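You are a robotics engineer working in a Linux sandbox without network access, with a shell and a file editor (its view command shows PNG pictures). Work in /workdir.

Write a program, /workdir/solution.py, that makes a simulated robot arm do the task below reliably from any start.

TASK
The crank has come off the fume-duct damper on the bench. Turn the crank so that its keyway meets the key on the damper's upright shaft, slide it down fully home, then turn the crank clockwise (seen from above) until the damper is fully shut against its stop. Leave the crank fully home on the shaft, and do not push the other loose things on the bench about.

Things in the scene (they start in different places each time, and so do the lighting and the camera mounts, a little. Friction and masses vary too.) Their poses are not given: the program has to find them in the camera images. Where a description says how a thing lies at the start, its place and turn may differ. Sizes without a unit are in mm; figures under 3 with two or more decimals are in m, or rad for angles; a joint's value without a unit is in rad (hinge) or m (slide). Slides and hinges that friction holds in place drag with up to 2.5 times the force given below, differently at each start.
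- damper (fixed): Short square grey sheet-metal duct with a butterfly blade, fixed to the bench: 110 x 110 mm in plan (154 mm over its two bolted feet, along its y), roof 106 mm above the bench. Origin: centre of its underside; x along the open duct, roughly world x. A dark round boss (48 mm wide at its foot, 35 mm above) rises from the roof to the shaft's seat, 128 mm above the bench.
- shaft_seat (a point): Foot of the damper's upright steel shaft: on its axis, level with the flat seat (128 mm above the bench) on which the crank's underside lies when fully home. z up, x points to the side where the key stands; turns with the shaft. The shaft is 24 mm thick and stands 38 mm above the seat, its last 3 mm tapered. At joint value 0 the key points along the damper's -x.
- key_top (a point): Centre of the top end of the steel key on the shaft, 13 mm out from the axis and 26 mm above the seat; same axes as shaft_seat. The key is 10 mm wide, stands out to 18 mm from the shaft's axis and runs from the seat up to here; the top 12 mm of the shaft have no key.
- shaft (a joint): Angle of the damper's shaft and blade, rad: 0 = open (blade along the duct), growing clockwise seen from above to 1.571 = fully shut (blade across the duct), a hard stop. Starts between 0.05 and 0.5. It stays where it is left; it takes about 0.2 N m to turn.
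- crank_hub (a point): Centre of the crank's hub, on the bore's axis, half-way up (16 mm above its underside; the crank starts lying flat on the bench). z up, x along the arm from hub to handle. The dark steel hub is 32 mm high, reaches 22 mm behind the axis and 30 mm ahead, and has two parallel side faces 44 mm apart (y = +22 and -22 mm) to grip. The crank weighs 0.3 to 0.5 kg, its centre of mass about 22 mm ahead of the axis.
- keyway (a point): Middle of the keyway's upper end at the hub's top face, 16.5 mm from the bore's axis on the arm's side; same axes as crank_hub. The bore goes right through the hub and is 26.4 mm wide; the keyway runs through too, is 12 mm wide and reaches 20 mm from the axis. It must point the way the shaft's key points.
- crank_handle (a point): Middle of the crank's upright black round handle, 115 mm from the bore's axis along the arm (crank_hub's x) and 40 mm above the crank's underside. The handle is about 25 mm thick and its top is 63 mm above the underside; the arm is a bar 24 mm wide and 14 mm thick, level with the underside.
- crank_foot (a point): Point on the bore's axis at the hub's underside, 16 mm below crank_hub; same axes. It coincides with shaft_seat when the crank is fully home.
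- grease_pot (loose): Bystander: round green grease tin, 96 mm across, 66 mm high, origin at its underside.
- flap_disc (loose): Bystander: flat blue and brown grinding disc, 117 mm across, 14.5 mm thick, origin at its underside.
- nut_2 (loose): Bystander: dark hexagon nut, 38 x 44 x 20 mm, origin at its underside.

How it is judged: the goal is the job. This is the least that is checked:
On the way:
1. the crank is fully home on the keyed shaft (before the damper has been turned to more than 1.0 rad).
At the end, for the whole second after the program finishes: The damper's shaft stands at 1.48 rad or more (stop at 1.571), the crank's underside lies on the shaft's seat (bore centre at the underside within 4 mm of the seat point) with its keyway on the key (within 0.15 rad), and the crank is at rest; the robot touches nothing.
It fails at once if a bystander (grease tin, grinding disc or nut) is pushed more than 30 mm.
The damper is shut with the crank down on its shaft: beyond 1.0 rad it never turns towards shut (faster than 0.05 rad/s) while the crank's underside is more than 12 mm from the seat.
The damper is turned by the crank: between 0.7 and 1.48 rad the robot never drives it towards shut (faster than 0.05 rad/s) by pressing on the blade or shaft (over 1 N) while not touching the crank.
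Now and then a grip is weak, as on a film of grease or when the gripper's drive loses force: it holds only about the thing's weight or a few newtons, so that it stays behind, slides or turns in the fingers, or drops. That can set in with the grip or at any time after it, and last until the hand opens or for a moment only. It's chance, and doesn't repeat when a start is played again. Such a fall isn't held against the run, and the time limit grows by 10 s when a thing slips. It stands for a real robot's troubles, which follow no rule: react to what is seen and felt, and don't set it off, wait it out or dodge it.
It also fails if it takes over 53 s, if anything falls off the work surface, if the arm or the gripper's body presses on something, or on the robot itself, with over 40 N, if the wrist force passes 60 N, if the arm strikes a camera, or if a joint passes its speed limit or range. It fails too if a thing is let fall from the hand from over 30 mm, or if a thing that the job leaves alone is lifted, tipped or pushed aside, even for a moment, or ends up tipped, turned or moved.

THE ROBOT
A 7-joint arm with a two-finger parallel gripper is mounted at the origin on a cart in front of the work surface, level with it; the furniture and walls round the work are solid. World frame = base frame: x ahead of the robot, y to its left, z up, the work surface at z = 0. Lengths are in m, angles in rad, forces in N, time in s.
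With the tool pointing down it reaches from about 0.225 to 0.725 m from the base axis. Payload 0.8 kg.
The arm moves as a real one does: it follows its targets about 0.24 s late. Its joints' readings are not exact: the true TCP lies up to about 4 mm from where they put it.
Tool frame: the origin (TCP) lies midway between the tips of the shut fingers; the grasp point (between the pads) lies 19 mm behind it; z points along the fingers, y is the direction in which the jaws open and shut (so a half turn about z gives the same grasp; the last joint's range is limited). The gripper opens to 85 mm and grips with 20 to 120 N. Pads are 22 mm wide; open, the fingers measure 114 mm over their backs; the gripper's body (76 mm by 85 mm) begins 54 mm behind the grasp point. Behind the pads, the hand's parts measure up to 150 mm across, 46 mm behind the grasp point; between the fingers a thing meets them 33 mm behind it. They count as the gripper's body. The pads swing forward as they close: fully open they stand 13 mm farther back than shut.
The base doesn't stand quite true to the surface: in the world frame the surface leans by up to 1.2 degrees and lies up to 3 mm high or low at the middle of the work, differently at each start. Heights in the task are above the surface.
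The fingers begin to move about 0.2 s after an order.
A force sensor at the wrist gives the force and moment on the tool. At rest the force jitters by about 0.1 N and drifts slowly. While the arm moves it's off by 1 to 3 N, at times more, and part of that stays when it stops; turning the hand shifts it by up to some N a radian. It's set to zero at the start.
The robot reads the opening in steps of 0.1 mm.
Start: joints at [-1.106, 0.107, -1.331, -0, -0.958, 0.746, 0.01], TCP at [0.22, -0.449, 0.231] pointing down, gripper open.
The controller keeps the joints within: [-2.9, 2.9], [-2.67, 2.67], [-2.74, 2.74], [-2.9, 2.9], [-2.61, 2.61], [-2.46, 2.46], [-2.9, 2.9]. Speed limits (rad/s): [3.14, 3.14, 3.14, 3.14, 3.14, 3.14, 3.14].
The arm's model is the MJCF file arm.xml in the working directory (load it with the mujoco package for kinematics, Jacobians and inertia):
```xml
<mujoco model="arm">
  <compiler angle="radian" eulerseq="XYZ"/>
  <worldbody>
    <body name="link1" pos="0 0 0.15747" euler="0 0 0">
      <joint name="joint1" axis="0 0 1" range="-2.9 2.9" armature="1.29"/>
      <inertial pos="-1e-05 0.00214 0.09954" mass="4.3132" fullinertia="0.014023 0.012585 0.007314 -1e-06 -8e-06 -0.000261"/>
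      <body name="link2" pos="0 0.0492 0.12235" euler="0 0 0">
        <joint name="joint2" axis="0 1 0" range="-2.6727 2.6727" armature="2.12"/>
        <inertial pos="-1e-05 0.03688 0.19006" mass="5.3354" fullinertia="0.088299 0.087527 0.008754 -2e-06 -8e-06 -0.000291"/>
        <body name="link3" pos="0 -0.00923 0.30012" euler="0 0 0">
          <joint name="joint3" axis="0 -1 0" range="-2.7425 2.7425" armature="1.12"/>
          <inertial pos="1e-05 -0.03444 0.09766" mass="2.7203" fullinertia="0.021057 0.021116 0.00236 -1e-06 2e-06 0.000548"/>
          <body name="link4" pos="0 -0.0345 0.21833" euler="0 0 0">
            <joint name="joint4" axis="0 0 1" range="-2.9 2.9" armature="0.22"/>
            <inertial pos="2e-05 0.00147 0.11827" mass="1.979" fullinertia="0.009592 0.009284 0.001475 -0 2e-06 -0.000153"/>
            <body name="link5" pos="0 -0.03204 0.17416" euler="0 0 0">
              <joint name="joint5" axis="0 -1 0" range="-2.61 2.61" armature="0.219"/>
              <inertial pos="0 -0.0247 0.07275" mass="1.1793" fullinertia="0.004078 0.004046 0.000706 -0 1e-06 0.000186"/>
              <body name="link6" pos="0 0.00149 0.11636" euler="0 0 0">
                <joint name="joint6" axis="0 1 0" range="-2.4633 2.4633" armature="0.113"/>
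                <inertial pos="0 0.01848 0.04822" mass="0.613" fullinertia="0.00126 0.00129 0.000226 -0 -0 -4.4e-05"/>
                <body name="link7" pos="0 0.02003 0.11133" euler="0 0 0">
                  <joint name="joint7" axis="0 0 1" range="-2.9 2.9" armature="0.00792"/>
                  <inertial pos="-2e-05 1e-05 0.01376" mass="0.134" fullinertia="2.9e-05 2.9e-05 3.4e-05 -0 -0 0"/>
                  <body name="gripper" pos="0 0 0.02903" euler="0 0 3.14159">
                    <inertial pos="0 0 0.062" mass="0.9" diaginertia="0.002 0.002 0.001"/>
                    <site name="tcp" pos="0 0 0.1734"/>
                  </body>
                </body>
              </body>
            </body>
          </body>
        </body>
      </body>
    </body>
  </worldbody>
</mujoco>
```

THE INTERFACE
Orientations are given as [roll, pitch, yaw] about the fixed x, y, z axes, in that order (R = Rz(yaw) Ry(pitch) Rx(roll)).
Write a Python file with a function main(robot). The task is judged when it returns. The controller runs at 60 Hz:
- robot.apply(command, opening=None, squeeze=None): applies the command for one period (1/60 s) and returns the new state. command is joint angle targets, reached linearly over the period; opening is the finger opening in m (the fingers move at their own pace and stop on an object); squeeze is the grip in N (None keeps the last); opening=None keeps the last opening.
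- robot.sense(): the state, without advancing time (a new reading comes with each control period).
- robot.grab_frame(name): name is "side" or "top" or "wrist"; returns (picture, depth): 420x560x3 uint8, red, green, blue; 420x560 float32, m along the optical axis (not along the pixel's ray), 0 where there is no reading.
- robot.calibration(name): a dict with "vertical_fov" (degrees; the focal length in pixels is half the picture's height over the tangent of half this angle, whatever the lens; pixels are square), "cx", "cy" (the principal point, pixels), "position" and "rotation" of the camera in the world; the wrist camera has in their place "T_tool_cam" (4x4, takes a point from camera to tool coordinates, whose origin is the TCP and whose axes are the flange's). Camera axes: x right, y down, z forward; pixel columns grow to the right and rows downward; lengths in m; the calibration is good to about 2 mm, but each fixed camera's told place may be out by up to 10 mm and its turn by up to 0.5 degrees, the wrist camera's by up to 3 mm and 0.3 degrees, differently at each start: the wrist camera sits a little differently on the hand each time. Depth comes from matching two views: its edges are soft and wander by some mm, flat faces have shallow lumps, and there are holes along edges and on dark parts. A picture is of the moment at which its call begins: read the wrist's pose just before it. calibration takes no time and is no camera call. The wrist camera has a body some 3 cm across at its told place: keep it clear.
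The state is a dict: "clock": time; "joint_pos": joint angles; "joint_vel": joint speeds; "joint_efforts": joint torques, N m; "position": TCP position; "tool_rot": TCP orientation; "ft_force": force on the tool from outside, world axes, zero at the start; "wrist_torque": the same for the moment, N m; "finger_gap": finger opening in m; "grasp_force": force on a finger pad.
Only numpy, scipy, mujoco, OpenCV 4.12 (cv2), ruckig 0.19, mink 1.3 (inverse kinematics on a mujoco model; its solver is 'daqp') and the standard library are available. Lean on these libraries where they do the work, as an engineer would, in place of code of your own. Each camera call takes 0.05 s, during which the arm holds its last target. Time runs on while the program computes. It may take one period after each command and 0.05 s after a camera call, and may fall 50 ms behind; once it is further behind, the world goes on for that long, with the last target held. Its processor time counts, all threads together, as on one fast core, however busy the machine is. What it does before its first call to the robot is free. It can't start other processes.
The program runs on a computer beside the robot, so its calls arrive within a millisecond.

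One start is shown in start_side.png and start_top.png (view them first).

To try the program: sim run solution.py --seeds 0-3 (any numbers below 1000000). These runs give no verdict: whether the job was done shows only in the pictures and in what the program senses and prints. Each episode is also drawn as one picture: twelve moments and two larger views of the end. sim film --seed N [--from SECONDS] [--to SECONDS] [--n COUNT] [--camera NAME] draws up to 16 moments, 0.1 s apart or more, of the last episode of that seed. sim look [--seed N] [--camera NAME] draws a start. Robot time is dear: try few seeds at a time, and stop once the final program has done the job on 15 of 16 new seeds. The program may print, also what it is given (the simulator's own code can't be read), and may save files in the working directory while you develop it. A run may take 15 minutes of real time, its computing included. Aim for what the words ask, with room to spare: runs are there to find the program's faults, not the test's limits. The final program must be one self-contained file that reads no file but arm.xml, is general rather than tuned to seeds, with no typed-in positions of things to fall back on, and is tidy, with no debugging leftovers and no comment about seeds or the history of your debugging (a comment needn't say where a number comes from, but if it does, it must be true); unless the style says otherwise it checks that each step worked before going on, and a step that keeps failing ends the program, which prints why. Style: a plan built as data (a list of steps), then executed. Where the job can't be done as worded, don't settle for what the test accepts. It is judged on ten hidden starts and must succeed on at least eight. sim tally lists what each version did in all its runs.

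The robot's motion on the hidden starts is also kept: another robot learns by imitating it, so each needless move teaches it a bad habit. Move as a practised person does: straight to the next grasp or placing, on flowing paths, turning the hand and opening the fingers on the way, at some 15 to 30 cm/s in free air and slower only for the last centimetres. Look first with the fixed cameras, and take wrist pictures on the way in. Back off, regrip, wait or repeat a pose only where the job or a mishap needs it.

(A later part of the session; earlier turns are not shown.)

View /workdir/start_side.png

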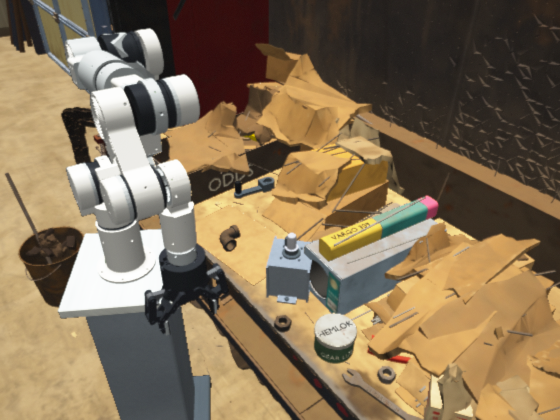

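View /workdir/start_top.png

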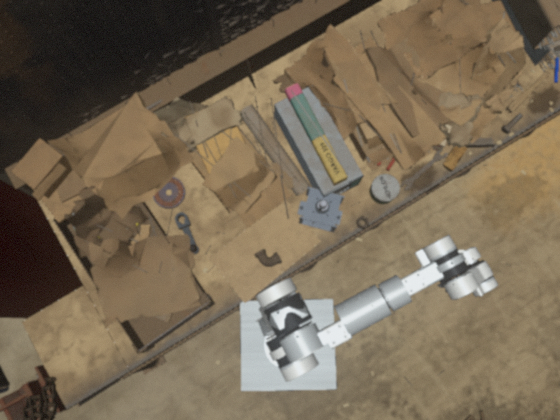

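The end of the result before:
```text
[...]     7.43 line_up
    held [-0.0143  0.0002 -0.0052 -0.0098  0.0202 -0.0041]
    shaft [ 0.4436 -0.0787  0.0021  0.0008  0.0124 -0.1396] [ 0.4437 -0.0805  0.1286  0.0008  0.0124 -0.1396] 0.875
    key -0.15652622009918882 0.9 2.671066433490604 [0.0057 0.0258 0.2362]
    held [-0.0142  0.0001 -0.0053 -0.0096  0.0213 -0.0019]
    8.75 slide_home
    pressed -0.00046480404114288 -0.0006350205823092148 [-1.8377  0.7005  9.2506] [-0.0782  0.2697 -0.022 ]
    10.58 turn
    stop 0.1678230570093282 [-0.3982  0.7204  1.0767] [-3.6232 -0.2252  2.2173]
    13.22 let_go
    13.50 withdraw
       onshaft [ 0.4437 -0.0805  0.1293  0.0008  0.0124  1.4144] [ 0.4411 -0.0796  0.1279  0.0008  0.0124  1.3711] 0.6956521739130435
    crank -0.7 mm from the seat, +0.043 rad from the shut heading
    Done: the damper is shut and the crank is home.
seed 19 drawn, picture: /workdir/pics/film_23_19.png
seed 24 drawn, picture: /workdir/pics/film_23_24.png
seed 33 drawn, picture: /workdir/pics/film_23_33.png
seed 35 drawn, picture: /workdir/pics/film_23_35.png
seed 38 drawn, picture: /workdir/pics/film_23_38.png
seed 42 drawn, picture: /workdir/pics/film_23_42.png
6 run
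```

```bash
cd /workdir; cat > t4.py <<'E'
from t3 import *
cases=[('6133',[1,5],[.448,-.0992,.1308]),('4852',[1,5],[.4365,-.0258,.1279]),('6081',[1,4,5],[.4374,-.1039,.1273]),('1789',[1,5],[.4437,-.0805,.1286]),('4713',[1,5],[.4294,-.1435,.1325]),('8837',[1],[.4348,-.0373,.1269])]
out=[]
for tag,idx,S in cases:
    P=pics(tag)
    for i in idx:
        g=np.r_[S,0,0,0]; x,y=grid(.024,.024,.00012)
        im=P[i].colour(g,at_height(x,y,SHAFT_TOP)).astype(np.uint8)[...,::-1].copy()
        cv2.circle(im,(200,200),83,(0,0,255),1); r=fit_shaft(P[i],g); print(tag,i,None if r is None else (r-g)[:3]*1e3,fit_shaft.support,P[i].eye-S)
        cv2.putText(im,'%s %d %.2f'%(tag,i,fit_shaft.support),(5,20),0,.7,(0,0,255),2); out.append(im)
cv2.imwrite('pics/a.png',np.vstack([np.hstack(out[i:i+4]) for i in range(0,12,4)]))
E
python t4.py
```

View /workdir/pics/a.png

```text
6133 1 None 0.575 [-0.0623 -0.0169  0.2332]
6133 5 [-0.3328 -0.6165 -0.0426] 0.825 [0.0003 0.0316 0.2235]
4852 1 None 0.675 [-0.0408  0.0031  0.2326]
4852 5 [-0.2402 -0.349   0.0102] 1.0 [0.0177 0.0357 0.2632]
6081 1 None 0.575 [-0.0684 -0.013   0.2225]
6081 4 [-0.7844 -0.203  -0.1991] 0.725 [-0.0102  0.0502  0.2392]
6081 5 [-0.7535 -1.1186 -0.1106] 1.0 [-0.0145  0.0042  0.2153]
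1789 1 None 0.6 [-0.0642 -0.0051  0.2399]
1789 5 [ 0.51   -0.0437  0.1474] 0.85 [0.0057 0.0257 0.2362]
4713 1 [-0.3571  0.947   0.6441] 1.0 [-0.0586  0.0081  0.2266]
4713 5 [-0.374   0.3713  0.1773] 0.85 [0.0135 0.0266 0.2306]
8837 1 [0.1723 0.1607 1.1043] 1.0 [-0.0681 -0.0242  0.2461]
```

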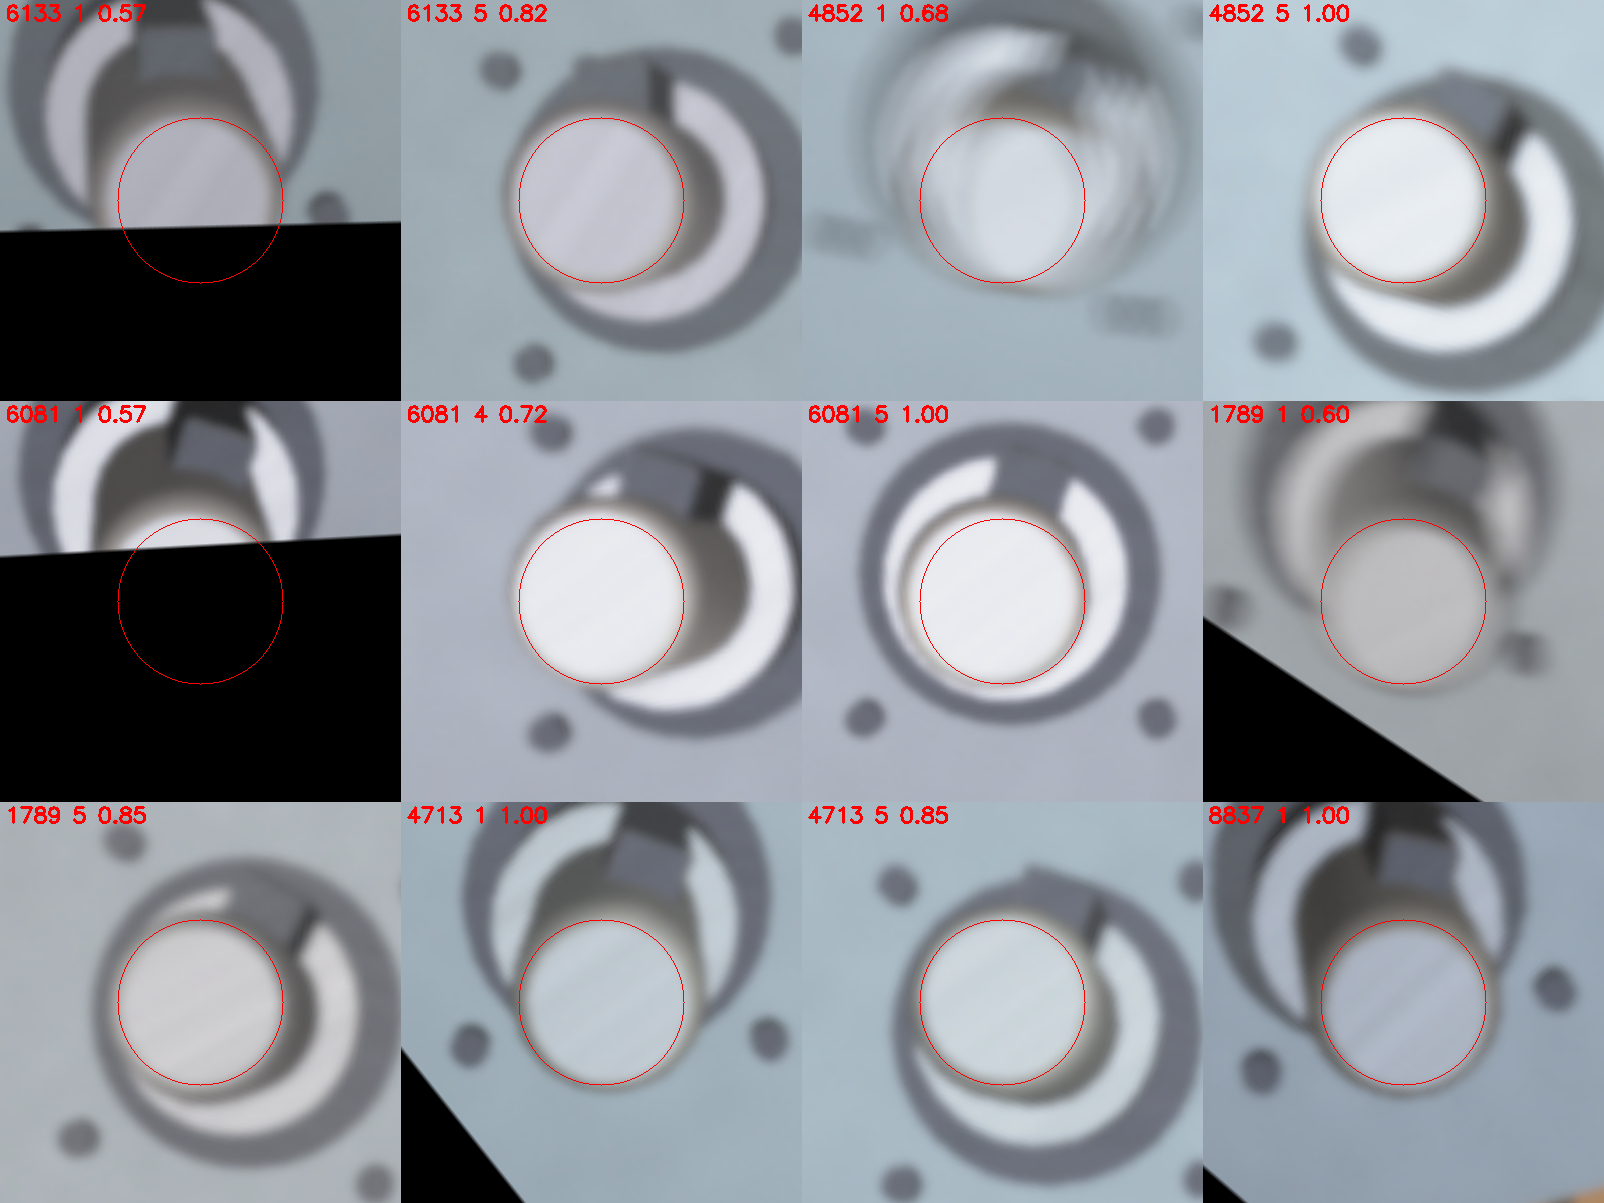

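```bash
cd /workdir; python - <<'E'
s=open('part1.py').read()
s=s.replace("def fit_outline(picture, pose, outline, spans, falling=False):","def fit_outline(picture, pose, outline, spans, falling=False, tolerance=6e-4):")
s=s.replace('''        slope = np.gradient(np.log(profile + 20), axis=1)
        edge = -slope.sum(axis=-1) if falling else np.linalg.norm(slope, axis=-1)
''','''        if falling:
            edge = -np.gradient(profile.sum(axis=-1) ** 2, axis=1)
        else:
            edge = np.linalg.norm(np.gradient(np.log(profile + 20), axis=1), axis=-1)
''').replace("found) < 6e-4)","found) < tolerance)")
s=s.replace("(0.004, 0.0015), falling=True)","(0.004, 0.002), falling=True, tolerance=0.001)").replace("arc(0.01, 0, 2","arc(0.0103, 0, 2")
s=s.replace('''    roof = picture.surface(guess, at_height(x, y, ROOF))[..., 2]
''','''    roof = picture.surface(guess, at_height(x, y, ROOF))[..., 2]
    colour = picture.colour(guess, at_height(x, y, ROOF))
    grey = colour[..., 2] > 0.85 * colour[..., 0]
''').replace("layers = abs(roof - ROOF) < 0.012, (shaft","layers = 0.5 * (abs(roof - ROOF) < 0.012) + 0.5 * grey, (shaft")
s=s.replace('''    return offset(guess, dx, dy, 0, turn) if score > 0.75''','''    find_damper.score = score  #DEV
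    return offset(guess, dx, dy, 0, turn) if score > 0.75''')
open('part1.py','w').write(s)
E
python t4.py; cat > t5.py <<'E'
from t3 import *
T={'6133':(.114,5),'4852':(-.279,5),'6081':(0,4),'1789':(-.156,5),'4713':(.015,5),'8837':(.277,5),'0400':(.0875,4),'6360':(.156,4),'8766':(-.141,4),'9136':(-.295,5)}
for tag,(h,i) in T.items():
    P=pics(tag); b=fit_bench(P[0].cloud(3))
    D=find_damper(P[0],on_plane(b,(.42,0),0,0),(.3,.6),.005,np.radians(np.arange(-42,43,4))); s=find_damper.score
    g=on_plane(fit_bench(P[i].cloud(5)),D[:2],0,0)
    D2=tm(find_damper,P[i],g,(.04,.04),.003,np.radians(np.arange(-42,43,6)))
    print(tag,h,D[[0,1,5]],s,D2 if D2 is None else D2[[0,1,5]],find_damper.score)
E
python t5.py
```

```text
6133 1 None 0.575 [-0.0623 -0.0169  0.2332]
6133 5 [-0.1715 -0.4437 -0.0426] 1.0 [0.0003 0.0316 0.2235]
4852 1 None 0.6 [-0.0408  0.0031  0.2326]
4852 5 [-0.5369 -0.6063  0.0102] 1.0 [0.0177 0.0357 0.2632]
6081 1 None 0.7 [-0.0684 -0.013   0.2225]
6081 4 [-0.64   -0.2063 -0.1991] 1.0 [-0.0102  0.0502  0.2392]
6081 5 [-0.3621 -1.328  -0.1106] 0.725 [-0.0145  0.0042  0.2153]
1789 1 None 0.55 [-0.0642 -0.0051  0.2399]
1789 5 [-0.0342 -0.1142  0.1474] 0.775 [0.0057 0.0257 0.2362]
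4713 1 None 0.7 [-0.0586  0.0081  0.2266]
4713 5 [-0.7214  0.1043  0.1773] 0.95 [0.0135 0.0266 0.2306]
8837 1 None 0.625 [-0.0681 -0.0242  0.2461]
   [find_damper 19ms] 6133 0.114 [ 0.435  -0.105  -0.0349] 1.0339134 [ 0.45   -0.096   0.2094] 1.2810673
   [find_damper 18ms] 4852 -0.279 [ 0.445  -0.01   -0.3142] 1.1948988 [ 0.439  -0.022  -0.3142] 1.3885052
   [find_damper 18ms] 6081 0 [ 0.42   -0.09   -0.0349] 1.102983 [ 0.441 -0.099  0.   ] 1.3275634
   [find_damper 18ms] 1789 -0.156 [ 0.43   -0.085  -0.1745] 1.0990196 [ 0.442  -0.079  -0.2094] 1.3479167
   [find_damper 19ms] 4713 0.015 [ 0.43   -0.13    0.1047] 1.0310858 [ 0.43  -0.142  0.   ] 1.3117437
   [find_damper 19ms] 8837 0.277 [ 0.425  -0.03    0.3142] 1.1337733 [ 0.434  -0.033   0.3142] 1.3577054
   [find_damper 19ms] 0400 0.0875 [ 0.425  -0.135  -0.0349] 1.0807884 [ 0.437 -0.135  0.   ] 1.177541
   [find_damper 19ms] 6360 0.156 [ 0.42   -0.155   0.1745] 1.0280812 [ 0.438  -0.14    0.2094] 1.1295414
   [find_damper 19ms] 8766 -0.141 [ 0.42   -0.085  -0.1745] 1.0667193 [ 0.429  -0.085  -0.1047] 1.3030025
   [find_damper 19ms] 9136 -0.295 [ 0.435 -0.115 -0.384] 0.8947929 [ 0.444  -0.121  -0.3142] 1.3020425
```

```bash
cd /workdir; sed -i 's/edge = -np.gradient(profile.sum(axis=-1) \*\* 2, axis=1)/edge = -np.gradient(np.minimum.accumulate(profile.sum(axis=-1), axis=1), axis=1)/' part1.py; python t4.py; cat >> t5.py <<'E'
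    S=fit_shaft(P[i],offset(D2,z=SEAT)); 
    if S is not None: print('      ',S[:3],fit_shaft.support,[(lambda r:(r[0][5].round(3),r[1]))(fit_outline(P[i],offset(S,z=ROOF-SEAT,turn=e),ROOF_OUTLINE,(.007,.004,.002))) for e in (-.06,0,.06)])
    else: print('      none',fit_shaft.support)
E
python t5.py | sed 's/np.float64//g'
```

```text
6133 1 None 0.6 [-0.0623 -0.0169  0.2332]
6133 5 [-0.1385 -0.5775 -0.0426] 1.0 [0.0003 0.0316 0.2235]
4852 1 None 0.625 [-0.0408  0.0031  0.2326]
4852 5 [-0.3518 -0.5435  0.0102] 1.0 [0.0177 0.0357 0.2632]
6081 1 None 0.65 [-0.0684 -0.013   0.2225]
6081 4 [-0.6558 -0.0969 -0.1991] 1.0 [-0.0102  0.0502  0.2392]
6081 5 [-0.5316 -1.2248 -0.1106] 0.775 [-0.0145  0.0042  0.2153]
1789 1 None 0.6 [-0.0642 -0.0051  0.2399]
1789 5 [ 0.3523 -0.266   0.1474] 1.0 [0.0057 0.0257 0.2362]
4713 1 [-0.6838  0.8874  0.6441] 1.0 [-0.0586  0.0081  0.2266]
4713 5 [-0.4709  0.3542  0.1773] 1.0 [0.0135 0.0266 0.2306]
8837 1 None 0.7 [-0.0681 -0.0242  0.2461]
   [find_damper 18ms] 6133 0.114 [ 0.435  -0.105  -0.0349] 1.0339134 [ 0.45   -0.096   0.2094] 1.2810673
       [ 0.4482 -0.0991  0.1308] 0.975 [((0.115), (0.8375)), ((0.114), (0.825)), ((0.114), (0.825))]
   [find_damper 18ms] 4852 -0.279 [ 0.445  -0.01   -0.3142] 1.1948988 [ 0.439  -0.022  -0.3142] 1.3885052
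       [ 0.4365 -0.0259  0.128 ] 1.0 [((-0.278), (0.7875)), ((-0.279), (0.7875)), ((-0.279), (0.7875))]
   [find_damper 18ms] 6081 0 [ 0.42   -0.09   -0.0349] 1.102983 [ 0.441 -0.099  0.   ] 1.3275634
       [ 0.4375 -0.103   0.1272] 1.0 [((0.002), (0.85)), ((0.001), (0.825)), ((0.001), (0.85))]
   [find_damper 18ms] 1789 -0.156 [ 0.43   -0.085  -0.1745] 1.0990196 [ 0.442  -0.079  -0.2094] 1.3479167
       [ 0.4434 -0.0807  0.1287] 0.925 [((-0.157), (0.9)), ((-0.157), (0.8875)), ((-0.157), (0.8875))]
   [find_damper 18ms] 4713 0.015 [ 0.43   -0.13    0.1047] 1.0310858 [ 0.43  -0.142  0.   ] 1.3117437
       [ 0.4294 -0.1435  0.1327] 1.0 [((0.016), (0.825)), ((0.016), (0.775)), ((0.016), (0.8))]
   [find_damper 18ms] 8837 0.277 [ 0.425  -0.03    0.3142] 1.1337733 [ 0.434  -0.033   0.3142] 1.3577054
       [ 0.4345 -0.0372  0.1269] 0.975 [((0.277), (0.9)), ((0.277), (0.8875)), ((0.276), (0.9))]
   [find_damper 18ms] 0400 0.0875 [ 0.425  -0.135  -0.0349] 1.0807884 [ 0.437 -0.135  0.   ] 1.177541
       [ 0.4378 -0.1344  0.1275] 1.0 [((0.09), (0.65)), ((0.09), (0.6375)), ((0.09), (0.65))]
   [find_damper 18ms] 6360 0.156 [ 0.42   -0.155   0.1745] 1.0280812 [ 0.438  -0.14    0.2094] 1.1295414
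       [ 0.4375 -0.143   0.1357] 1.0 [((0.156), (0.8125)), ((0.157), (0.8)), ((0.156), (0.775))]
   [find_damper 18ms] 8766 -0.141 [ 0.42   -0.085  -0.1745] 1.0667193 [ 0.429  -0.085  -0.1047] 1.3030025
       [ 0.4288 -0.0871  0.1343] 0.925 [((-0.115), (0.4875)), ((-0.114), (0.5125)), ((-0.119), (0.5625))]
   [find_damper 18ms] 9136 -0.295 [ 0.435 -0.115 -0.384] 0.8947929 [ 0.444  -0.121  -0.3142] 1.3020425
      none 0.65
```

```bash
cd /workdir; python - <<'E'
s=open('part1.py').read()
a=s.index('def fit_outline'); b=s.index('def fit_hub')
s=s[:a]+'''def fit_outline(picture, pose, outline, spans, bright=False):
    """Slide and turn `pose` in its plane until the outline lies on the picture's edges.

    Edges are sought within each of `spans` in turn. Returns the pose and the share of the
    outline that found one. A `bright` face ends where it first darkens; its edge is soft,
    so its size is left free.
    """
    xy, normals = outline[:, :2], outline[:, 2:]
    lever = xy[:, 0] * normals[:, 1] - xy[:, 1] * normals[:, 0]
    # Unknowns: shift (mm), turn (rad), growth (mm). The last rows hold what the edges leave free.
    A = np.vstack([np.c_[normals, lever * 1e3, np.full(len(xy), bright)], np.diag((0.1, 0.1, 2.0, 0.1))])
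    for span in spans:
        along = np.arange(-span, span + 1e-6, 1e-4)
        x, y = (xy[:, i, None] + normals[:, i, None] * along for i in (0, 1))
        profile = cv2.GaussianBlur(picture.colour(pose, at_height(x, y, 0)), (13, 1), 2.5)
        if bright:
            edge = -np.gradient(np.minimum.accumulate(profile.sum(axis=-1), axis=1), axis=1)
        else:
            edge = np.linalg.norm(np.gradient(np.log(profile + 20), axis=1), axis=-1)
        found = np.r_[along[edge.argmax(axis=1)] * 1e3, np.zeros(4)]
        fit = least_squares(lambda m: A @ m - found, np.zeros(4), lambda m: A.copy(), loss="cauchy",
                            f_scale=0.4, x_scale=(1, 1, 0.05, 1), max_nfev=15)
        pose = offset(pose, fit.x[0] * 1e-3, fit.x[1] * 1e-3, 0, fit.x[2])
    fit_outline.grow = fit.x[3]  #DEV
    return pose, np.mean(abs(fit.fun[:-4]) < (0.8 if bright else 0.6))


'''+s[b:]
s=s.replace("(0.004, 0.002), falling=True, tolerance=0.001)","(0.004, 0.002), bright=True)").replace("arc(0.0103, 0, 2","arc(0.01, 0, 2").replace("support > 0.7 else None","support > 0.65 else None")
open('part1.py','w').write(s)
E
sed -i 's/fit_shaft.support,P\[i\].eye-S/fit_shaft.support,fit_outline.grow/' t4.py; python t4.py; python t5.py | grep -v find_d | cut -c1-50
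```

```text
6133 1 [-1.6951 -1.7324  0.8376] 0.825 -1.1367905937781457
6133 5 [-0.2727 -0.6527 -0.0426] 1.0 0.021933937210624404
4852 1 [-0.1475  0.8922  0.9465] 0.7 -0.2695833649732249
4852 5 [-0.2887 -0.4787  0.0102] 1.0 -0.009824633126521213
6081 1 [-9.7554 -2.2469  0.0958] 0.825 -1.7329582839292073
6081 4 [-0.6563 -0.1229 -0.1991] 1.0 0.2411494956294994
6081 5 [-0.6094 -1.1959 -0.1106] 0.7 0.14744358467443686
1789 1 [0.0084 0.3822 0.8794] 0.9 -0.520607442780793
1789 5 [ 0.4969 -0.2204  0.1474] 1.0 -0.055440768215175004
4713 1 [-0.2939  0.9305  0.6441] 1.0 -0.17173368390803856
4713 5 [-0.3922  0.3147  0.1773] 0.975 0.015725464560340137
8837 1 [0.2702 0.1991 1.1043] 1.0 -0.31647733233829545
       [ 0.4481 -0.0992  0.1308] 0.95 [(np.float64
       [ 0.4365 -0.0258  0.128 ] 1.0 [(np.float64(
       [ 0.4375 -0.103   0.1272] 1.0 [(np.float64(
       [ 0.4437 -0.0807  0.1287] 1.0 [(np.float64(
       [ 0.4294 -0.1436  0.1327] 0.95 [(np.float64
       [ 0.4348 -0.0373  0.1269] 1.0 [(np.float64(
       [ 0.4378 -0.1344  0.1275] 1.0 [(np.float64(
       [ 0.4375 -0.1429  0.1357] 1.0 [(np.float64(
       [ 0.4291 -0.0872  0.1343] 0.775 [(np.float6
       [ 0.4426 -0.1246  0.1309] 1.0 [(np.float64(
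```

```bash
cd /workdir; python - <<'E'
s=open('part1.py').read()
s=s.replace("support > 0.65 else None","support > 0.6 else None").replace("if score > 0.75 else","if score > 0.7 else")
open('part1.py','w').write(s)
s=open('part3.py').read()
def sub(a,b,new):
    global s
    i=s.index(a); j=s.index(b,i); s=s[:i]+new+s[j:]
sub('    def pass_damper','        arm.tare()\n\n        def blocked','''    def reach_crank(self):
        """Go to the crank and come down round its hub, correcting the aim from two pictures."""
        arm, expected = self.arm, self.crank
        arm.opening = OPEN
        self.travel(offset(self.grip_pose(), z=0.08 if self.on_shaft else 0.17), HAND_OUTLINE)
        arm.run(early=0.3)
        if not self.sight_crank(arm.picture(), 0.04, np.arange(-15, 16, 5)):
            raise StepFailed("lost", "the crank is not where it was expected")
        if self.top_error is None:
            self.top_error = (self.crank - expected) * (1, 1, 1, 0, 0, 0)
            self.damper, self.seat = self.damper + self.top_error, self.seat + self.top_error
        arm.move(raised(self.grip_pose(), arm.goal[2]), ramp=0.25)
        arm.move(offset(self.grip_pose(), z=0.035), speed=0.2)
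        level = min(arm.pose[2] - 0.025, self.crank[2] + 0.15)
        if level > self.crank[2] + 0.11:
            arm.run(lambda: arm.pose[2] < level)
            self.sight_crank(arm.picture(), 0.015, np.arange(-5, 6, 5))
            arm.move(offset(self.grip_pose(), z=0.035), ramp=0.15)
''')
sub('    def head_for_crank','    # ---- what the cam','')
s=s.replace("self.top_error = np.zeros(6)  #","self.top_error = None  #")
s=s.replace("self.crank = crank + self.top_error","self.crank = crank if self.top_error is None else crank + self.top_error")
s=s.replace("Job.pass_damper, ","").replace("CAMERA_BEHIND = 0.066  # from the TCP, against the hand's heading\n","")
s=s.replace("np.arange(-16, 17, 4)","np.arange(-24, 25, 6)").replace("ROOF_OUTLINE, (0.005, 0.002)","ROOF_OUTLINE, (0.007, 0.004, 0.002)").replace("np.arange(-42, 43, 6)","np.arange(-42, 43, 4)")
s=s.replace("self.seat = offset(self.damper, z=SEAT, turn=np.pi)","self.seat = offset(self.damper, z=SEAT, turn=np.pi - np.mean(START_ANGLES))")
s=s.replace("self.clutter, self.bench = HeightMap(cloud), fit_bench(cloud[::7])","""self.bench = fit_bench(cloud[::7])
        self.clutter = HeightMap(cloud[np.hypot(*(cloud[:, :2] - self.arm.pose[:2]).T) > 0.15])""")
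s=s.replace('''        if not (self.sight_shaft(picture) and self.key_seen):''','''        if not self.sight_shaft(picture):''')
s=s.replace('''        self.damper = np.r_[offset(seat, z=-SEAT)[:5], heading]
        self.seat = np.r_[seat[:5], self.seat[5] if key is None else key]
        self.key_seen |= key is not None
        return True
''','''        self.damper = np.r_[offset(seat, z=-SEAT)[:5], heading]
        self.seat = np.r_[seat[:5], self.seat[5] if key is None else key]
        return key is not None
''').replace("self.key_seen = self.on_shaft","self.on_shaft").replace("Measure damper, shaft and, if it shows, the key; False if the shaft is not in view.","Measure damper, shaft and key; False if the picture does not show them.")
s=s.replace("if distance(arm.goal, goal) < 0.03 and abs(arm.goal[5] - goal[5]) < 0.3:\n            height = max(goal[2], arm.goal[2])","if distance(arm.goal, goal) < 0.03 and abs(arm.goal[5] - goal[5]) < 0.3:\n            height = max(goal[2] - 0.06, arm.goal[2])")
open('part3.py','w').write(s)
s=open('part1.py').read()
s=s.replace("SHUT = np.pi / 2\n","START_ANGLES, SHUT = (0.05, 0.5), np.pi / 2\n")
open('part1.py','w').write(s)
s=open('rec.py').read()
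s=s.replace("        st=s.r.apply(q,opening,squeeze);","""        if s.log and s.t0 is None and s.log[-1][2]['grasp_force']>50: s.t0=s.log[-1][2]['clock']
        if DROP and s.t0 is not None and 0<s.log[-1][2]['clock']-s.t0-s.T<0.12: opening=0.048
        st=s.r.apply(q,opening,squeeze);""").replace("s.pics=[]","s.pics=[]; s.t0=None; s.T=0.6+2.8*(abs(r.calibration('top')['position'][1])*1e4%1); print('DROP',DROP and s.T)")
open('rec.py','w').write(s)
E
mk(){ (cat part1.py part2.py part3.py; echo "DROP=$1"; cat rec.py) > dev.py; }; mk True; sim run dev.py --seeds 50-57 | grep -v -e inhand -e refine -e onshaft
```

```text
seed 50: ran (22.02 s, 0.22 s of it while the program computed)
  peaks (forces smoothed over 0.04 s; joint_speed as a share of its limit): {'wrist_N': 9.48, 'joint_speed': 0.37}
  printed:
    DROP 0.7183614492971401
    TAG 1166
    0.00 survey
    survey [ 0.425  -0.04    0.0009  0.0124  0.004   0.3142] [0.3517 0.325  0.0057 0.0124 0.004  5.7596] 0.86128056
    0.02 reach_crank
    crank [0.3741 0.3398 0.0027 0.0035 0.0149 5.7596] 0.8093037
       by arm [0.473  0.2823 0.015  0.0035 0.0149 5.7596] [0.4736 0.2834 0.015  0.0035 0.0149 5.7928] 0.4666666666666667 334
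    crank [0.3719 0.3376 0.0027 0.003  0.0136 5.7928] 0.8088269
       by arm [0.472  0.2831 0.0151 0.003  0.0136 5.7928] [0.4724 0.2837 0.0151 0.003  0.0136 5.7933] 0.6 354
    4.98 grip
    grip 0.042572 86.65984101360664
    5.40 carry
    6.5 s, carry: the crank slipped out of the fingers
    6.50 let_go
    7.03 find_again
    crank [0.3879 0.3717 0.0026 0.0073 0.0164 5.5408] 0.9934336
    8.07 reach_crank
    crank [0.3859 0.3741 0.0026 0.006  0.0161 5.5657] 0.98116785
    crank [0.3853 0.3754 0.0043 0.0176 0.0314 5.556 ] 0.96049064
    10.57 grip
    grip 0.042688000000000004 84.03838494094089
    10.98 carry
    held [-0.0136  0.0018 -0.0048  0.0042  0.0113 -0.0019]
    13.45 line_up
    held [-0.0134  0.0019 -0.0049  0.0043  0.0097 -0.0072]
    shaft [ 0.4461 -0.0397 -0.0019  0.0159  0.0163  0.3142] [ 0.4492 -0.0425  0.1257  0.0159  0.0163  0.3142] 0.975
    key 0.2718889264001518 0.725 3.323481579989945 [0.0117 0.0534 0.2317]
    held [-0.0133  0.0019 -0.0048  0.006   0.0094 -0.0097]
    14.65 slide_home
    pressed 0.00022384783910998907 5.936388780933277e-05 [-2.0296  0.7198  8.7927] [ 0.2121  0.2113 -0.0082]
    16.43 turn
    stop 0.16058464775720793 [0.2144 0.2533 1.0741] [-6.0565  5.7578  1.6179]
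    19.28 let_go
    19.57 withdraw
    crank -0.2 mm from the seat, +0.046 rad from the shut heading
    Done: the damper is shut and the crank is home.
seed 51: ran (24.75 s, 0.5 s of it while the program computed)
  peaks (forces smoothed over 0.04 s; joint_speed as a share of its limit): {'wrist_N': 8.09, 'joint_speed': 0.56}
  printed:
    DROP 2.252471919579057
    TAG 5327
    0.00 survey
    survey [ 0.44   -0.11   -0.0004 -0.0081 -0.0126 -0.1745] [ 0.3933  0.2728 -0.0041 -0.0081 -0.0126  2.4435] 0.7665611
    0.02 reach_crank
    crank [ 0.4002  0.2671 -0.0037 -0.0153 -0.0116  2.4435] 0.9852352
    crank [ 0.4003  0.2699 -0.0045 -0.0147 -0.0102  2.4541] 0.98239875
    4.87 grip
    grip 0.042804 87.19379784946796
    5.28 carry
    held [-0.0145 -0.001  -0.005  -0.0095  0.0256  0.004 ]
    7.53 line_up
    7.9 s, line_up: the crank has shifted in the fingers
    7.87 put_back
    7.9 s, put_back: the crank slipped out of the fingers
    7.93 let_go
    8.48 find_again
    crank None 0.1781371
    9.57 reach_crank
    crank None 0.085308135
    11.3 s, reach_crank: the crank is not where it was expected
    11.27 let_go
    11.27 find_again
    crank None 0.13971968
    12.40 reach_crank
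    crank None 0.097108684
    16.7 s, reach_crank: the crank is not where it was expected
    16.73 let_go
    16.73 find_again
    crank None 0.22961086
    17.88 reach_crank
    crank None 0.112334535
    21.1 s, reach_crank: the crank is not where it was expected
    21.07 let_go
    21.07 find_again
    crank None 0.18064737
    22.22 reach_crank
    crank None 0.084743306
    23.3 s, reach_crank: the crank is not where it was expected
    Giving up: reach_crank failed 4 times.
seed 52: ran (21.93 s, 0.2 s of it while the program computed)
  peaks (forces smoothed over 0.04 s; joint_speed as a share of its limit): {'wrist_N': 8.5, 'joint_speed': 0.42}
  printed:
    DROP 1.4356689491925634
    TAG 9091
    0.00 survey
    survey [ 0.445  -0.09   -0.0041  0.001  -0.0066 -0.3142] [ 0.4158  0.3137 -0.0039  0.001  -0.0066  6.1087] 0.9401878
    0.02 reach_crank
    crank [ 0.4154  0.329   0.0006 -0.0034  0.0056  6.1087] 1.0517898
    crank [0.4141 0.3359 0.0005 0.0039 0.0128 6.0556] 1.0741495
    4.97 grip
    grip 0.042688000000000004 88.09115799595247
    5.39 carry
    6.0 s, carry: the crank slipped out of the fingers
    5.99 let_go
    6.54 find_again
    crank [0.4108 0.3308 0.0004 0.0051 0.0136 6.0693] 1.0514178
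    7.58 reach_crank
    crank [0.4102 0.3325 0.0005 0.0056 0.0139 6.0733] 1.0790831
    9.89 grip
    grip 0.042688000000000004 87.93432536403691
    10.31 carry
    held [-0.0148  0.0001 -0.0055  0.0011  0.0209  0.001 ]
    13.59 line_up
    held [-0.0146  0.0003 -0.0055  0.0049  0.0139 -0.0109]
    shaft [ 0.4418 -0.0733 -0.0007  0.0102  0.0071 -0.3142] [ 0.4418 -0.0765  0.1259  0.0102  0.0071 -0.3142] 0.85
    key -0.3001520154067672 0.8875 2.591440638183026 [0.019  0.0256 0.2551]
    held [-0.0146  0.     -0.0055 -0.0015  0.0152 -0.0061]
    14.72 slide_home
    pressed -0.00017197039473119957 -0.0005046133793300822 [-0.5892 -3.3655  9.3458] [-0.7675 -0.1509 -0.0547]
    16.52 turn
    stop 0.16270039286300753 [-0.3173 -0.4634  1.0228] [ 2.4553  0.2343 -2.2509]
    19.21 let_go
    19.49 withdraw
    crank -0.2 mm from the seat, -0.046 rad from the shut heading
    Done: the damper is shut and the crank is home.
seed 53: ran (20.06 s, 0.15 s of it while the program computed)
  peaks (forces smoothed over 0.04 s; joint_speed as a share of its limit): {'wrist_N': 57.16, 'joint_speed': 0.41}
  printed:
    DROP 2.2583241422278206
    TAG 9298
    0.00 survey
    survey [ 0.435  -0.05    0.0001 -0.0018 -0.0003  0.1047] [ 0.34    0.29   -0.0005 -0.0018 -0.0003  0.    ] 0.91433704
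    0.02 reach_crank
    crank [ 0.343   0.296   0.004  -0.0115  0.0165  0.    ] 1.0489187
    crank [ 0.3408  0.2959  0.003  -0.0187  0.0196  0.026 ] 0.9926523
    4.85 grip
    grip 0.042688000000000004 85.77568974229507
    5.27 carry
    held [-0.0144  0.     -0.0059  0.0126  0.0187  0.0144]
    7.9 s, carry: the crank slipped out of the fingers
    7.90 let_go
    8.43 find_again
    crank [ 0.4234  0.0701  0.0048 -0.0021  0.0156  3.7036] 0.88088816
       by arm [ 0.3309  0.0082  0.0204 -0.0021  0.0156  3.7036] [ 0.3308  0.0084  0.0204 -0.0021  0.0156  3.7293] 0.7 386
    9.45 reach_crank
    crank [ 0.4263  0.0722  0.0046 -0.0026  0.0154  3.7293] 0.93210477
       by arm [ 0.3307  0.0096  0.0202 -0.0026  0.0154  3.7293] [ 0.3312  0.0088  0.0202 -0.0026  0.0154  3.7348] 0.6666666666666666 368
    crank [ 0.4238  0.0714  0.005  -0.0074  0.0166  3.7348] 0.95686114
       by arm [ 0.3312  0.0089  0.021  -0.0074  0.0166  3.7348] [ 0.3313  0.0087  0.021  -0.0074  0.0166  3.7396] 0.6 376
    11.4 s, reach_crank: the hand met something on its way down
    11.42 let_go
    11.42 find_again
    crank [ 0.4234  0.0719  0.0064 -0.0168  0.0145  3.7378] 0.85564375
    12.43 reach_crank
    crank [ 0.4234  0.0719  0.0063 -0.0161  0.0152  3.7378] 0.8903081
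    14.2 s, reach_crank: the hand met something on its way down
    14.25 let_go
    14.25 find_again
    crank [ 0.4237  0.0705  0.0061 -0.0153  0.0176  3.7356] 0.90348464
    15.27 reach_crank
    crank [ 0.4238  0.0706  0.0061 -0.0149  0.0169  3.7183] 0.88115454
    17.0 s, reach_crank: the hand met something on its way down
    17.03 let_go
    17.03 find_again
    crank [ 0.424   0.0708  0.0064 -0.0167  0.0148  3.6986] 0.8815648
    18.07 reach_crank
    crank [ 0.4256  0.0683  0.0065 -0.0166  0.014   3.6986] 0.8617763
    19.9 s, reach_crank: the hand met something on its way down
    Giving up: reach_crank failed 4 times.
seed 54: ran (21.27 s, 0.45 s of it while the program computed)
  peaks (forces smoothed over 0.04 s; joint_speed as a share of its limit): {'wrist_N': 7.69, 'joint_speed': 0.39}
  printed:
    DROP 0.9496214471575285
    TAG 8864
    0.00 survey
    survey [ 0.43   -0.125   0.0136  0.0026  0.001   0.3142] [0.4483 0.3471 0.0148 0.0026 0.001  3.8397] 0.62009263
    0.02 reach_crank
    crank [0.4498 0.364  0.0028 0.0108 0.0069 3.8397] 0.9844212
    crank [0.4476 0.3654 0.0022 0.0212 0.0107 3.8952] 0.99962825
    5.16 grip
    grip 0.042688000000000004 88.48242176114582
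    5.58 carry
    held [-0.0129 -0.0023 -0.0163  0.007   0.0363  0.0193]
    6.9 s, carry: the crank slipped out of the fingers
    6.91 let_go
    7.44 find_again
    crank None 0.31542483
    8.53 reach_crank
    crank None 0.11106448
    10.7 s, reach_crank: the crank is not where it was expected
    10.74 let_go
    10.74 find_again
    crank None 0.21367837
    11.88 reach_crank
    crank None 0.23150092
    13.8 s, reach_crank: the crank is not where it was expected
    13.78 let_go
    13.78 find_again
    crank None 0.2705415
    14.92 reach_crank
    crank None 0.12099488
    16.8 s, reach_crank: the crank is not where it was expected
    16.82 let_go
    16.82 find_again
    crank None 0.19034244
    17.97 reach_crank
    crank None 0.21843481
    19.9 s, reach_crank: the crank is not where it was expected
    Giving up: reach_crank failed 4 times.
seed 55: ran (13.92 s, 0.13 s of it while the program computed)
  peaks (forces smoothed over 0.04 s; joint_speed as a share of its limit): {'wrist_N': 17.42, 'joint_speed': 0.33}
  printed:
    DROP 1.8260565133733961
    TAG 6710
    0.00 survey
    survey [ 0.43   -0.03    0.0044 -0.0057  0.0051 -0.3142] [ 0.34    0.33    0.0028 -0.0057  0.0051  0.    ] 0.74742246
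    0.02 reach_crank
    crank [ 0.358   0.333   0.0037 -0.0112  0.0066  0.    ] 0.7184517
       by arm [ 0.4673  0.3405  0.0169 -0.0112  0.0066  0.    ] [ 0.4673  0.3358  0.017  -0.0112  0.0066  0.0183] 0.9 185
    crank [ 0.3643  0.3338  0.0027 -0.0117  0.0134  0.0183] 0.63640344
       by arm [ 0.4683  0.3368  0.0153 -0.0117  0.0134  0.0183] [ 0.4682  0.3373  0.0153 -0.0117  0.0134  0.0392] 0.8666666666666667 369
    4.7 s, reach_crank: the hand met something on its way down
    4.65 let_go
    4.65 find_again
    crank [ 0.365   0.3324  0.0029 -0.0097  0.0159  6.3151] 0.6092734
    5.72 reach_crank
    crank [ 0.362   0.3323  0.0034 -0.0063  0.0172  6.3151] 0.65091354
       by arm [ 0.4659  0.3367  0.0155 -0.0063  0.0172  6.3151] [ 0.4658  0.3375  0.0155 -0.0063  0.0172  6.3294] 0.8333333333333334 291
    7.3 s, reach_crank: the hand met something on its way down
    7.35 let_go
    7.35 find_again
    crank [ 0.3637  0.3331  0.0029 -0.0097  0.016   6.3239] 0.60941094
    8.37 reach_crank
    crank [ 0.3637  0.3331  0.0031 -0.0079  0.0171  6.3239] 0.65850234
       by arm [ 0.4644  0.3363  0.0154 -0.0079  0.0171  6.3239] [ 0.4644  0.3368  0.0154 -0.0079  0.0171  6.3212] 0.8666666666666667 228
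    10.0 s, reach_crank: the hand met something on its way down
    9.98 let_go
    9.98 find_again
    crank [ 0.3664  0.3337  0.0028 -0.0099  0.0161  6.3215] 0.5817242
    11.00 reach_crank
    crank [ 0.3634  0.3336  0.003  -0.0082  0.0169  6.3215] 0.6355655
       by arm [ 0.4651  0.3355  0.0153 -0.0082  0.0169  6.3215] [ 0.465   0.3373  0.0153 -0.0082  0.0169  6.3278] 0.8666666666666667 237
    12.6 s, reach_crank: the hand met something on its way down
    Giving up: reach_crank failed 4 times.
seed 56: ran (22.3 s, 0.47 s of it while the program computed)
  peaks (forces smoothed over 0.04 s; joint_speed as a share of its limit): {'wrist_N': 6.42, 'joint_speed': 0.56}
  printed:
    DROP 1.976143170837986
    TAG 9937
    0.00 survey
    survey [ 0.45   -0.17    0.0041 -0.0115  0.0003  0.1745] [ 0.4071  0.233  -0.0005 -0.0115  0.0003  1.9199] 0.7913731
    0.02 reach_crank
    crank [ 0.396   0.2419 -0.0002 -0.0208  0.007   1.8326] 0.85957736
    crank [ 0.3971  0.2438 -0.0008 -0.0238  0.0059  1.8801] 0.98669404
    4.74 grip
    grip 0.042688000000000004 86.23795051127672
    5.16 carry
    held [-0.0146  0.0011 -0.0051 -0.0046  0.0157 -0.    ]
    7.5 s, carry: the crank slipped out of the fingers
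    7.51 let_go
    8.04 find_again
    crank None 0.21986604
    9.12 reach_crank
    crank None 0.18192443
    10.8 s, reach_crank: the crank is not where it was expected
    10.82 let_go
    10.82 find_again
    crank None 0.1656819
    11.96 reach_crank
    crank None 0.17571673
    14.5 s, reach_crank: the crank is not where it was expected
    14.51 let_go
    14.51 find_again
    crank None 0.12204936
    15.64 reach_crank
    crank None 0.15072969
    17.7 s, reach_crank: the crank is not where it was expected
    17.69 let_go
    17.69 find_again
    crank None 0.2039518
    18.84 reach_crank
    crank None 0.1835421
    20.9 s, reach_crank: the crank is not where it was expected
    Giving up: reach_crank failed 4 times.
seed 57: stopped at 16.86 s: joint 3 passed its speed limit (16.86 s, 0.28 s of it while the program computed)
  peaks (forces smoothed over 0.04 s; joint_speed as a share of its limit): {'wrist_N': 20.03, 'joint_speed': 1.33}
  printed:
    DROP 2.4395395977229324
    TAG 4182
    0.00 survey
    survey [ 0.44   -0.095  -0.0007  0.0054 -0.0141 -0.1047] [ 0.4421  0.273   0.0013  0.0054 -0.0141  1.9199] 0.9659842
    0.02 reach_crank
    crank [ 0.4449  0.274   0.0038 -0.002  -0.0112  1.9199] 0.99594283
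    crank [ 0.4437  0.2749  0.0032 -0.0009 -0.0101  1.9178] 1.0872455
    4.99 grip
    grip 0.042572 87.81635003630072
    5.41 carry
    held [-0.0147  0.     -0.0047 -0.0049  0.0133 -0.0021]
    7.69 line_up
    held [-0.0149  0.     -0.0042 -0.0062  0.0158 -0.0074]
    shaft [ 0.4476 -0.0938  0.0019  0.0112 -0.0103 -0.1047] [ 0.4454 -0.0958  0.1294  0.0112 -0.0103 -0.1047] 1.0
    key -0.10459932024884148 0.7625 2.826993333340952 [0.0108 0.0245 0.251 ]
    8.2 s, line_up: the crank slipped out of the fingers
    8.22 let_go
    8.76 find_again
    crank None 0.19014214
    9.84 reach_crank
    crank None 0.24035291
    13.1 s, reach_crank: the crank is not where it was expected
    13.09 let_go
    13.09 find_again
    crank None 0.28733894
    14.22 reach_crank
seed 50 drawn, picture: /workdir/pics/film_31_50.png
seed 51 drawn, picture: /workdir/pics/film_31_51.png
seed 52 drawn, picture: /workdir/pics/film_31_52.png
seed 53 drawn, picture: /workdir/pics/film_31_53.png
seed 54 drawn, picture: /workdir/pics/film_31_54.png
seed 55 drawn, picture: /workdir/pics/film_31_55.png
seed 56 drawn, picture: /workdir/pics/film_31_56.png
seed 57 drawn, picture: /workdir/pics/film_31_57.png
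8 run
```

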